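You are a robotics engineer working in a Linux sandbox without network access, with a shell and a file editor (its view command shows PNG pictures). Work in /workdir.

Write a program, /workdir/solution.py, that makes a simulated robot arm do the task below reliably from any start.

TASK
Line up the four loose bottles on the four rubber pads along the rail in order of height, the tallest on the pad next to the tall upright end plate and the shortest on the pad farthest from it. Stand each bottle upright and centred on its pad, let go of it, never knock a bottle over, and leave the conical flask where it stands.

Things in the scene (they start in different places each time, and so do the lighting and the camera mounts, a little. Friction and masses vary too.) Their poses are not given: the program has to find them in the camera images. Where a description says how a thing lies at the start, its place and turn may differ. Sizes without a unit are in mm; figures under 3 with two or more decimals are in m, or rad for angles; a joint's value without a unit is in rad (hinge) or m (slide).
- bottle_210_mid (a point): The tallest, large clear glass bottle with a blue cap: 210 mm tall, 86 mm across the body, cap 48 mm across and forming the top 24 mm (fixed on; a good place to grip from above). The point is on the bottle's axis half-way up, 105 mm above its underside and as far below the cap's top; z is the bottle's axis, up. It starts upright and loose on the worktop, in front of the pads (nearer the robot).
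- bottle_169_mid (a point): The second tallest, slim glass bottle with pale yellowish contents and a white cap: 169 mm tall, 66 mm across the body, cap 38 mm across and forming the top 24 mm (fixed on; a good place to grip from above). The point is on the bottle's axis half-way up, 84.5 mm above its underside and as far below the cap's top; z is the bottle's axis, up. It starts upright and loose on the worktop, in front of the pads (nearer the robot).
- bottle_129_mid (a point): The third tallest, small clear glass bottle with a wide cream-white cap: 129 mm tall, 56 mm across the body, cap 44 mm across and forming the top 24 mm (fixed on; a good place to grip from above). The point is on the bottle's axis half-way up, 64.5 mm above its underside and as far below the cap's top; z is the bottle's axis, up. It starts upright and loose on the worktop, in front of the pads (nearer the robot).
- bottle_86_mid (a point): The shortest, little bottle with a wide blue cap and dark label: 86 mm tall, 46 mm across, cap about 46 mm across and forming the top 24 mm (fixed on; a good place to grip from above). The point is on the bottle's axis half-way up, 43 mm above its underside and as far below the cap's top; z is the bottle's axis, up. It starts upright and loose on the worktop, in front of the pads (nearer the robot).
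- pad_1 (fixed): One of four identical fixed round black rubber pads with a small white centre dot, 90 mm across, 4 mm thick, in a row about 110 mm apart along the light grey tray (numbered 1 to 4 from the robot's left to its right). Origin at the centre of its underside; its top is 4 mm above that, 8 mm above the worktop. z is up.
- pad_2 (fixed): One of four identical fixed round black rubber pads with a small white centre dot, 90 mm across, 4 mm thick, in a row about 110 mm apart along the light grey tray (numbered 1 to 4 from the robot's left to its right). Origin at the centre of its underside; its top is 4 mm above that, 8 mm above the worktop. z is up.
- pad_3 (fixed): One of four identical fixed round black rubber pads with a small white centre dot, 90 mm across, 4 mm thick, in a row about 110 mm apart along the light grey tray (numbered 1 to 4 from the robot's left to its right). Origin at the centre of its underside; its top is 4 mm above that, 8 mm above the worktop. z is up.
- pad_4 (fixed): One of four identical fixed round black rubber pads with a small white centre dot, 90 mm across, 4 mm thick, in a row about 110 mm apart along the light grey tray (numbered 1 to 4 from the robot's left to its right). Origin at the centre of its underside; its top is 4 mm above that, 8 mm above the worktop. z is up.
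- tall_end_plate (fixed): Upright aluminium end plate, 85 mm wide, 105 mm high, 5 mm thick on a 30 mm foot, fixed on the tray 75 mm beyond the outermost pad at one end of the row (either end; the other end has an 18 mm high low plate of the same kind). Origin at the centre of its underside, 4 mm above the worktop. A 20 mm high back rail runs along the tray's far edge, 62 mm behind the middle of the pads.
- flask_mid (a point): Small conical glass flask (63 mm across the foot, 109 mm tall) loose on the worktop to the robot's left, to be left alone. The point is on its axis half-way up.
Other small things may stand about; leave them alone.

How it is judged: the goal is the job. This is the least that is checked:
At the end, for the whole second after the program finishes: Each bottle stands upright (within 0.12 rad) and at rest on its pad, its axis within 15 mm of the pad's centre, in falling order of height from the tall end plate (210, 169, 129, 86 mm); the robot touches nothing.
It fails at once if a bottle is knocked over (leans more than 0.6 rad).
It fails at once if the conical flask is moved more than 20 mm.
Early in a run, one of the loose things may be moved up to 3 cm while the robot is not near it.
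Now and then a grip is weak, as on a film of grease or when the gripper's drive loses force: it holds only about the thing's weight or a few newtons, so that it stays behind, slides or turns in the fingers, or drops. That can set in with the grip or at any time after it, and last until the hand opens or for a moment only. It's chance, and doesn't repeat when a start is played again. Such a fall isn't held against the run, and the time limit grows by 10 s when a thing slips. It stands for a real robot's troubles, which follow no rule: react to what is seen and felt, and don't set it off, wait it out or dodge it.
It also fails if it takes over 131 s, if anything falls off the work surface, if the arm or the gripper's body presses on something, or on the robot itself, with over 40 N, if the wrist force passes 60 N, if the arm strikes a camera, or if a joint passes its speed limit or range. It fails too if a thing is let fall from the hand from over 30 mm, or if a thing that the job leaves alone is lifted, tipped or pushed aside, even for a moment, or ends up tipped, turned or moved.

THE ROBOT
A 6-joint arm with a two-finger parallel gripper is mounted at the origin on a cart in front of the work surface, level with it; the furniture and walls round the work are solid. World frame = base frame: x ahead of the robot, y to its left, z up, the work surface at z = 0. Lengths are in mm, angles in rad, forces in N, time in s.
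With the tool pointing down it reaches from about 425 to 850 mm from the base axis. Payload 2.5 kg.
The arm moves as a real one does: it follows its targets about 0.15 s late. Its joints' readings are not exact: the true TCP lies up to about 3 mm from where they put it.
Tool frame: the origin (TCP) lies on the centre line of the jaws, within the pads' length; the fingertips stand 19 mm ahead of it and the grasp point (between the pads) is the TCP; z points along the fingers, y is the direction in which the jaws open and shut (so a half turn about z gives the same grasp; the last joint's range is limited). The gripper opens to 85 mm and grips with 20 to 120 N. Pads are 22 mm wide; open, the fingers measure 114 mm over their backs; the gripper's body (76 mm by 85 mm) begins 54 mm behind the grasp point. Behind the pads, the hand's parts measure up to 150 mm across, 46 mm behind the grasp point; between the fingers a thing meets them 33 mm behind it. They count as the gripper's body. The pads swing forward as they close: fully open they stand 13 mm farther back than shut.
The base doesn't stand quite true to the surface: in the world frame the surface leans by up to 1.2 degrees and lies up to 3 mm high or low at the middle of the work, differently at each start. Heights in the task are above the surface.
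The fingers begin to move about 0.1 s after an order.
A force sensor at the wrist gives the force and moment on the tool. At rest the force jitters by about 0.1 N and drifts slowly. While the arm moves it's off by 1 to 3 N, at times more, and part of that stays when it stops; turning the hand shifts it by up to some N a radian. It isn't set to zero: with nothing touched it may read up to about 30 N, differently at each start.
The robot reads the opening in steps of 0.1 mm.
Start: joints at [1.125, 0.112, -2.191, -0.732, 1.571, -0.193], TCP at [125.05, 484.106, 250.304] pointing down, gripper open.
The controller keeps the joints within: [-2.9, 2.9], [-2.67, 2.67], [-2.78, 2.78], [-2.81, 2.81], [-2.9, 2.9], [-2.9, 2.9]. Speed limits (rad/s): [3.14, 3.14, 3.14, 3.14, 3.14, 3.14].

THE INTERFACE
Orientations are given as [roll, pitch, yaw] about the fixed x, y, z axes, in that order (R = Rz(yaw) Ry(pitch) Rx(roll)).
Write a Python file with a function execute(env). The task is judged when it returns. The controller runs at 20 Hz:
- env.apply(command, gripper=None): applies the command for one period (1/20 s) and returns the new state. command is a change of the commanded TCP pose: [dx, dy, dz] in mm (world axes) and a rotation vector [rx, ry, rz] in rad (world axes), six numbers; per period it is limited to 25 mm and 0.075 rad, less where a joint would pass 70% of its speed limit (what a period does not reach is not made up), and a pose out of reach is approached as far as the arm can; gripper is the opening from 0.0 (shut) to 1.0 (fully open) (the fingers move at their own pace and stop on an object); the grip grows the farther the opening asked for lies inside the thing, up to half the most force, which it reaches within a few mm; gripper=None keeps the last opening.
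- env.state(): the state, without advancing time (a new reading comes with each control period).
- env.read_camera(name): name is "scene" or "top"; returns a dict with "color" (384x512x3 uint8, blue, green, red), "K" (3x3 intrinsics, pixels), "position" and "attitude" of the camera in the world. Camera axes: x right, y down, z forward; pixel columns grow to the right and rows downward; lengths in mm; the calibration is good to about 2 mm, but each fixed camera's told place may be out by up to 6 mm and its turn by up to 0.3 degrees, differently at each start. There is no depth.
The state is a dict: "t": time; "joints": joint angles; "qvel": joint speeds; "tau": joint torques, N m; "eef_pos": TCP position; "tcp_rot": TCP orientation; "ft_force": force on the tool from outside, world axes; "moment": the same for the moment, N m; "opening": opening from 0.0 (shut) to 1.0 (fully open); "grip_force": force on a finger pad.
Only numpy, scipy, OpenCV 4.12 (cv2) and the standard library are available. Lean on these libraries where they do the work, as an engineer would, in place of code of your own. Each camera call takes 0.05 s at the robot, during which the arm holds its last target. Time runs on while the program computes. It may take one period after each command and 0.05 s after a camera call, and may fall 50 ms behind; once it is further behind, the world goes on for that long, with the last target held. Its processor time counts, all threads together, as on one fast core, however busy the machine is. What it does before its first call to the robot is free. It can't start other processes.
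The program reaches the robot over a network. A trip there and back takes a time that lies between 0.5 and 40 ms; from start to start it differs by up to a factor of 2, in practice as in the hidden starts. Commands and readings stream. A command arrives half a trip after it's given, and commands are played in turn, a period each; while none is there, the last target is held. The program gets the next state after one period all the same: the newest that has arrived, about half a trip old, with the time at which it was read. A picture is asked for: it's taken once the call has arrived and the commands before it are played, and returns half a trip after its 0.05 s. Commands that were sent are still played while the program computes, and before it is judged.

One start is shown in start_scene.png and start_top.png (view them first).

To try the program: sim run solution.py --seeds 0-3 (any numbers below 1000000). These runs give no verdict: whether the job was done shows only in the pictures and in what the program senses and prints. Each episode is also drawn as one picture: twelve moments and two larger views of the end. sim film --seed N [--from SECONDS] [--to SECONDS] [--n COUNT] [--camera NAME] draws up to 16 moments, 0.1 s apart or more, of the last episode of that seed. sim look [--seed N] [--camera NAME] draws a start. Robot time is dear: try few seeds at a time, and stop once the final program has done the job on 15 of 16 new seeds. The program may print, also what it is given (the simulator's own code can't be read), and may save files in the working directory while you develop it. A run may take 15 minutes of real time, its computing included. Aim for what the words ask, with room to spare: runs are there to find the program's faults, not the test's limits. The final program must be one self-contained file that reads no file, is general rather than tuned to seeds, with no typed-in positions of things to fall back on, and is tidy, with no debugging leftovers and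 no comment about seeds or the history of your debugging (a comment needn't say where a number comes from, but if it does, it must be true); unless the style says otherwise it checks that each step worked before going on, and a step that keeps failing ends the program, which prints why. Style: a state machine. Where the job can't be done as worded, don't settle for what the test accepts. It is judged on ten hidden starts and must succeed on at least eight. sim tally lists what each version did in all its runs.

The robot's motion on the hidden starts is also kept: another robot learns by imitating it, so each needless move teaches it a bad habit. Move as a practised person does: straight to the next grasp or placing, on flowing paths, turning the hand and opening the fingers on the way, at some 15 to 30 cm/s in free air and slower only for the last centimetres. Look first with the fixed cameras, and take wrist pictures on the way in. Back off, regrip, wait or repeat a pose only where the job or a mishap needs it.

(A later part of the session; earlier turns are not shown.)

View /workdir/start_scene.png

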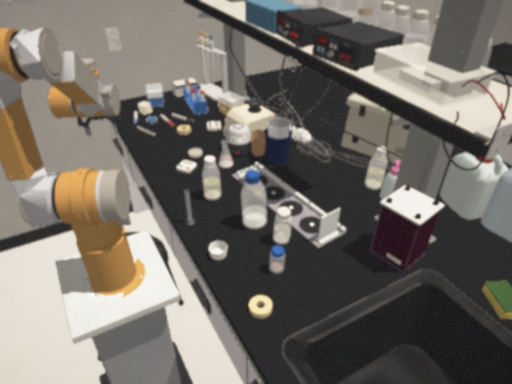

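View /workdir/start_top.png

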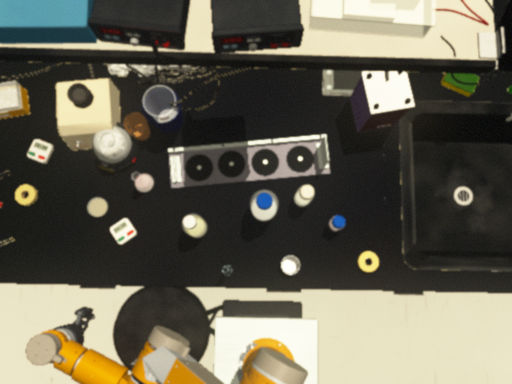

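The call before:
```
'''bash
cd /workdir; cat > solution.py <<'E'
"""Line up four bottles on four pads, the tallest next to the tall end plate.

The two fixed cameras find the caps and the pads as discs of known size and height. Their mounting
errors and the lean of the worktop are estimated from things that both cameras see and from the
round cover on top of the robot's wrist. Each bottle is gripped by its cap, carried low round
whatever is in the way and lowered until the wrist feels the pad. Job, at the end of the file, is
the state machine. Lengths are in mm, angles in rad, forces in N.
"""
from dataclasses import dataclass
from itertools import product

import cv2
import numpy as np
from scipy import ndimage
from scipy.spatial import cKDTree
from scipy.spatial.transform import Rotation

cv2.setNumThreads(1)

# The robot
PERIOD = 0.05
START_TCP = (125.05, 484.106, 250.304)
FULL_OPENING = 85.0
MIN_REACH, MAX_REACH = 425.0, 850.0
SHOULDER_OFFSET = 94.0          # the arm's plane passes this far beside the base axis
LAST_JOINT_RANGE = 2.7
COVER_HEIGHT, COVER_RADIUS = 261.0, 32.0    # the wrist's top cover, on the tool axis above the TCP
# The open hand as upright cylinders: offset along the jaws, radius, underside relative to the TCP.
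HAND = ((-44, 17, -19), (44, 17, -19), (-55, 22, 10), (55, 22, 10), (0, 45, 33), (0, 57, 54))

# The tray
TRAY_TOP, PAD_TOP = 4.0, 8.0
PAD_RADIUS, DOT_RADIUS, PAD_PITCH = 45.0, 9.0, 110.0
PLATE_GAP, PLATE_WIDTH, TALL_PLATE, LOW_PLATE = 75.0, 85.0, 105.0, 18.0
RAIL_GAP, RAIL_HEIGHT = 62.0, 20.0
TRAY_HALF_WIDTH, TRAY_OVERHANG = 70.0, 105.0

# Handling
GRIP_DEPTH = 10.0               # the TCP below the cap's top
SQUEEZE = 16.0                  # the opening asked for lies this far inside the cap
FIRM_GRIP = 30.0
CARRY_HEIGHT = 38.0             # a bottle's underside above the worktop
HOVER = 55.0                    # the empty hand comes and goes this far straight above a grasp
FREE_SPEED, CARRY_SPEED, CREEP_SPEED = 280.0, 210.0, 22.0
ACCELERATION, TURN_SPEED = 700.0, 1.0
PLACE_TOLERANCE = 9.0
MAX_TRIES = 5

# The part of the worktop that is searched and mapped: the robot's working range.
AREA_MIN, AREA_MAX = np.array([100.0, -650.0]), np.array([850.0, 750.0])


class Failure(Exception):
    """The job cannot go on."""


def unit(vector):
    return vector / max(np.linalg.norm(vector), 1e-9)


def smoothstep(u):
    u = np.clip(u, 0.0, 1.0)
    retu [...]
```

View /workdir/pics/t.png

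```text
0 L L [0.26 0.77] 0.17s res 2.3 1.6 1.1 0.6 0.2 2.2 1.4 2.5 0.4 tab [-1.8  0.2  0.2] corr [4.1 2.6]
     | y1.3/1.3 cl99 lift38 room11 3.3+2.2s 20+6ms | y1.3/1.3 cl99 lift38 room20 2.9+2.5s 18+6ms | y1.3/1.3 cl79 lift38 room17 2.6+2.9s 18+6ms | y1.3/1.3 cl-24 lift63 room10 3.2+2.9s 19+10ms
1 L L [0.2  0.76] 0.16s res 2.8 0.8 0.2 0.8 0.9 1.8 0.9 2.5 1.0 tab [-0.5  0.2  0.7] corr [-4.   7.1]
     | y1.3/1.3 cl74 lift38 room12 3.0+2.2s 18+6ms | y1.3/1.3 cl99 lift38 room27 2.5+3.0s 17+7ms | y1.1/1.1 cl36 lift38 room32 2.4+2.0s 18+7ms | y1.1/1.1 cl33 lift38 room31 2.8+2.5s 18+6ms
2 R R [0.61 0.16] 0.15s res 1.2 0.4 1.7 1.5 3.4 1.4 1.7 3.8 tab [-2.   1.4  0. ] corr [-0.8  3.6]
     | y1.3/1.3 cl99 lift38 room4 3.3+2.5s 21+7ms | y1.3/1.3 cl47 lift123 room33 2.4+3.1s 20+14ms | y1.3/1.3 cl71 lift38 room27 2.6+2.2s 16+7ms | y1.1/1.1 cl32 lift38 room20 2.6+2.6s 21+6ms
3 L L [0.2  0.74] 0.15s res 0.3 1.0 1.0 0.8 1.7 4.5 1.3 2.2 1.1 tab [-1.   0.9  0.7] corr [-7.5 -0.4]
     | y1.3/1.3 cl99 lift38 room11 3.1+2.1s 18+6ms | y1.3/1.3 cl43 lift38 room32 2.4+2.4s 17+6ms | y1.3/1.3 cl54 lift38 room37 2.5+1.9s 17+6ms | y1.8/1.8 cl34 lift38 room37 2.7+2.4s 17+7ms
4 R R [0.65 0.11] 0.15s res 3.8 1.1 0.5 0.7 1.9 1.3 2.0 1.8 2.2 tab [-2.9  0.9  0.9] corr [1.8 8.5]
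     | y1.3/1.3 cl99 lift38 room17 2.5+3.5s 17+6ms | y1.3/1.3 cl48 lift63 room15 2.2+2.6s 18+10ms | y1.3/1.3 cl52 lift38 room26 2.4+1.8s 19+7ms | y1.0/1.0 cl33 lift38 room31 2.5+2.8s 20+6ms
5 R R [0.64 0.16] 0.15s res 0.6 0.7 1.1 1.2 1.7 2.9 0.5 2.4 tab [-0.   0.2 -0.1] corr [ 1.6 -0.6]
     | y1.3/1.3 cl99 lift38 room10 3.0+2.9s 17+6ms | y1.3/1.3 cl84 lift38 room27 3.0+2.5s 17+6ms | y1.3/1.3 cl33 lift38 room30 2.5+2.5s 20+6ms | y1.3/1.3 cl-22 lift63 room12 3.9+4.5s 30+10ms
6 L L [0.29 0.76] 0.16s res 2.3 0.5 0.8 0.7 0.4 1.9 0.2 1.7 0.8 tab [-0.5  0.   0.1] corr [ 3.1 10.4]
     | y1.3/1.3 cl99 lift38 room11 3.6+2.4s 17+6ms | y1.3/1.3 cl30 lift38 room23 3.4+3.1s 19+6ms | y1.3/1.3 cl15 lift38 room31 3.0+3.4s 18+6ms | y1.3/1.3 cl99 lift38 room33 2.9+3.0s 19+6ms
7 L L [0.19 0.65] 0.16s res 0.8 0.8 1.3 2.0 2.0 0.6 2.3 1.7 tab [-1.7  0.9  0.8] corr [-3.1  1.3]
     | y1.3/1.3 cl89 lift38 room17 3.3+2.1s 18+6ms | y1.3/1.3 cl99 lift38 room22 2.6+2.1s 16+6ms | y1.1/1.1 cl37 lift38 room29 3.0+2.8s 16+6ms | y0.8/0.8 cl30 lift38 room28 3.0+3.4s 19+6ms
8 L L [0.25 0.69] 0.15s res 3.3 0.7 0.4 1.1 0.2 2.3 0.8 1.8 1.4 tab [-1.8  0.6 -0. ] corr [ 2.6 10.1]
     | y1.3/1.3 cl58 lift38 room16 3.4+2.5s 17+6ms | y1.3/1.3 cl99 lift38 room30 2.8+2.3s 16+6ms | y1.3/1.3 cl61 lift38 room29 2.5+2.7s 19+6ms | y1.3/1.3 cl27 lift38 room30 2.8+2.6s 16+6ms
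9 R R [0.65 0.12] 0.15s res 2.5 1.0 1.3 0.3 1.2 3.6 0.8 1.8 1.9 tab [-1.3  0.4  0.6] corr [2.7 6.9]
     | y1.3/1.3 cl99 lift38 room15 3.5+2.1s 16+6ms | y1.3/1.3 cl48 lift63 room16 2.4+3.2s 15+9ms | y1.3/1.3 cl81 lift38 room32 3.0+2.5s 16+6ms | y1.3/1.3 cl36 lift123 room30 3.0+4.1s 20+12ms
10 R R [0.64 0.08] 0.15s res 1.2 0.5 1.2 0.9 2.6 3.4 0.4 1.7 tab [0.2 0.  0. ] corr [-3.8  2. ]
     | y1.3/1.3 cl99 lift63 room23 2.1+5.2s 16+8ms | y1.3/1.3 cl99 lift38 room27 3.3+3.0s 16+6ms | y1.3/1.3 cl10 lift123 room27 2.8+3.5s 28+12ms | y1.5/1.5 cl34 lift38 room27 2.4+2.4s 18+6ms
11 R R [0.65 0.12] 0.15s res 3.9 1.2 1.4 0.3 4.1 0.9 1.4 tab [-3.4  1.   0. ] corr [7.5 9.9]
     | y1.3/1.3 cl99 lift38 room19 3.5+2.1s 16+6ms | y1.3/1.3 cl43 lift63 room31 3.5+3.6s 17+7ms | y1.3/1.3 cl73 lift38 room21 2.4+1.8s 17+6ms | y1.3/1.3 cl-2 lift38 room10 3.4+3.9s 18+6ms
12 R R [0.66 0.09] 0.16s res 1.6 1.0 0.3 1.1 1.6 2.6 2.0 1.4 tab [-2.   1.2 -0.4] corr [ 2.6 -0.5]
     | y1.3/1.3 cl99 lift38 room17 4.1+2.2s 17+6ms | y1.3/1.3 cl99 lift38 room27 2.5+1.9s 17+6ms | y1.3/1.3 cl64 lift38 room26 3.0+2.4s 17+6ms | y1.3/1.3 cl93 lift38 room36 2.5+1.9s 18+6ms
13 L L [0.24 0.74] 0.15s res 1.3 0.7 1.3 4.5 0.7 1.4 1.4 tab [-1.4  1.  -0.2] corr [1.7 2.8]
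     | y1.3/1.3 cl99 lift38 room17 3.4+2.1s 16+6ms | y1.3/1.3 cl69 lift38 room20 2.9+3.4s 16+6ms | y1.3/1.3 cl38 lift38 room30 2.5+2.8s 18+6ms | y1.3/1.3 cl-11 lift63 room14 3.1+2.9s 18+9ms
14 L L [0.19 0.77] 0.15s res 2.4 0.7 0.7 1.1 0.7 3.4 2.5 2.0 0.9 tab [-1.7  0.3  0.4] corr [-2.9  7.2]
     | y1.3/1.3 cl99 lift123 room7 3.0+3.0s 16+13ms | y1.3/1.3 cl33 lift38 room18 2.8+2.3s 17+6ms | y1.3/1.3 cl69 lift38 room25 2.6+2.7s 18+6ms | y1.3/1.3 cl17 lift38 room29 2.5+1.9s 16+6ms
15 L L [0.18 0.76] 0.15s res 1.6 0.9 1.1 1.3 2.5 2.3 0.8 2.2 tab [-0.1  0.7 -0.4] corr [2.9 5.6]
     | y1.3/1.3 cl73 lift38 room15 3.6+2.7s 16+6ms | y1.3/1.3 cl99 lift38 room32 2.5+2.0s 16+6ms | y1.3/1.3 cl70 lift38 room34 2.5+2.7s 18+6ms | y1.3/1.3 cl1 lift38 room13 2.8+2.3s 19+6ms
16 R R [0.69 0.11] 0.15s res 0.3 0.5 1.1 1.5 4.1 1.7 0.5 tab [-1.1  1.   0.8] corr [ 4.7 -0.1]
     | y1.3/1.3 cl99 lift38 room17 4.0+2.1s 18+6ms | y1.3/1.3 cl35 lift38 room29 2.7+2.9s 16+6ms | y1.3/1.3 cl36 lift38 room27 3.1+2.9s 17+6ms | y1.3/1.3 cl33 lift38 room27 2.3+2.2s 21+6ms
17 L L [0.22 0.75] 0.15s res 0.5 0.4 1.8 3.4 2.0 1.6 1.5 tab [-2.2  0.9  0.8] corr [ 1.6 -2.8]
     | y1.3/1.3 cl68 lift38 room16 3.4+2.3s 18+6ms | y1.3/1.3 cl99 lift38 room27 2.5+2.2s 17+6ms | y1.3/1.3 cl-3 lift38 room14 3.0+3.1s 22+6ms | y1.3/1.3 cl-24 lift63 room10 3.1+3.0s 18+10ms
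18 R R [0.53 0.11] 0.15s res 3.0 1.1 0.9 1.1 1.9 2.4 2.7 2.5 tab [-2.4  1.   0.5] corr [1.6 5.6]
     | y1.3/1.3 cl99 lift38 room15 2.9+2.7s 17+6ms | y1.3/1.3 cl32 lift38 room8 3.2+2.9s 18+6ms | y1.3/1.3 cl20 lift123 room29 3.1+4.0s 26+13ms | y1.3/1.3 cl33 lift38 room32 2.8+3.0s 19+6ms
19 L L [0.22 0.77] 0.15s res 0.6 0.8 1.5 3.3 1.0 0.9 1.7 tab [-2.7  0.9  0.7] corr [-5.5 -2.2]
     | y1.3/1.3 cl99 lift38 room20 3.8+2.6s 16+6ms | y1.3/1.3 cl36 lift38 room11 3.5+3.4s 16+6ms | y1.3/1.3 cl53 lift38 room15 3.0+3.5s 18+6ms | y1.3/1.3 cl42 lift38 room30 2.6+2.8s 17+6ms
/workdir/solution.py:461: RuntimeWarning: overflow encountered in multiply
  cv2.distanceTransform((heights <= z).astype(np.uint8), cv2.DIST_L2, 5) * world.CELL
```

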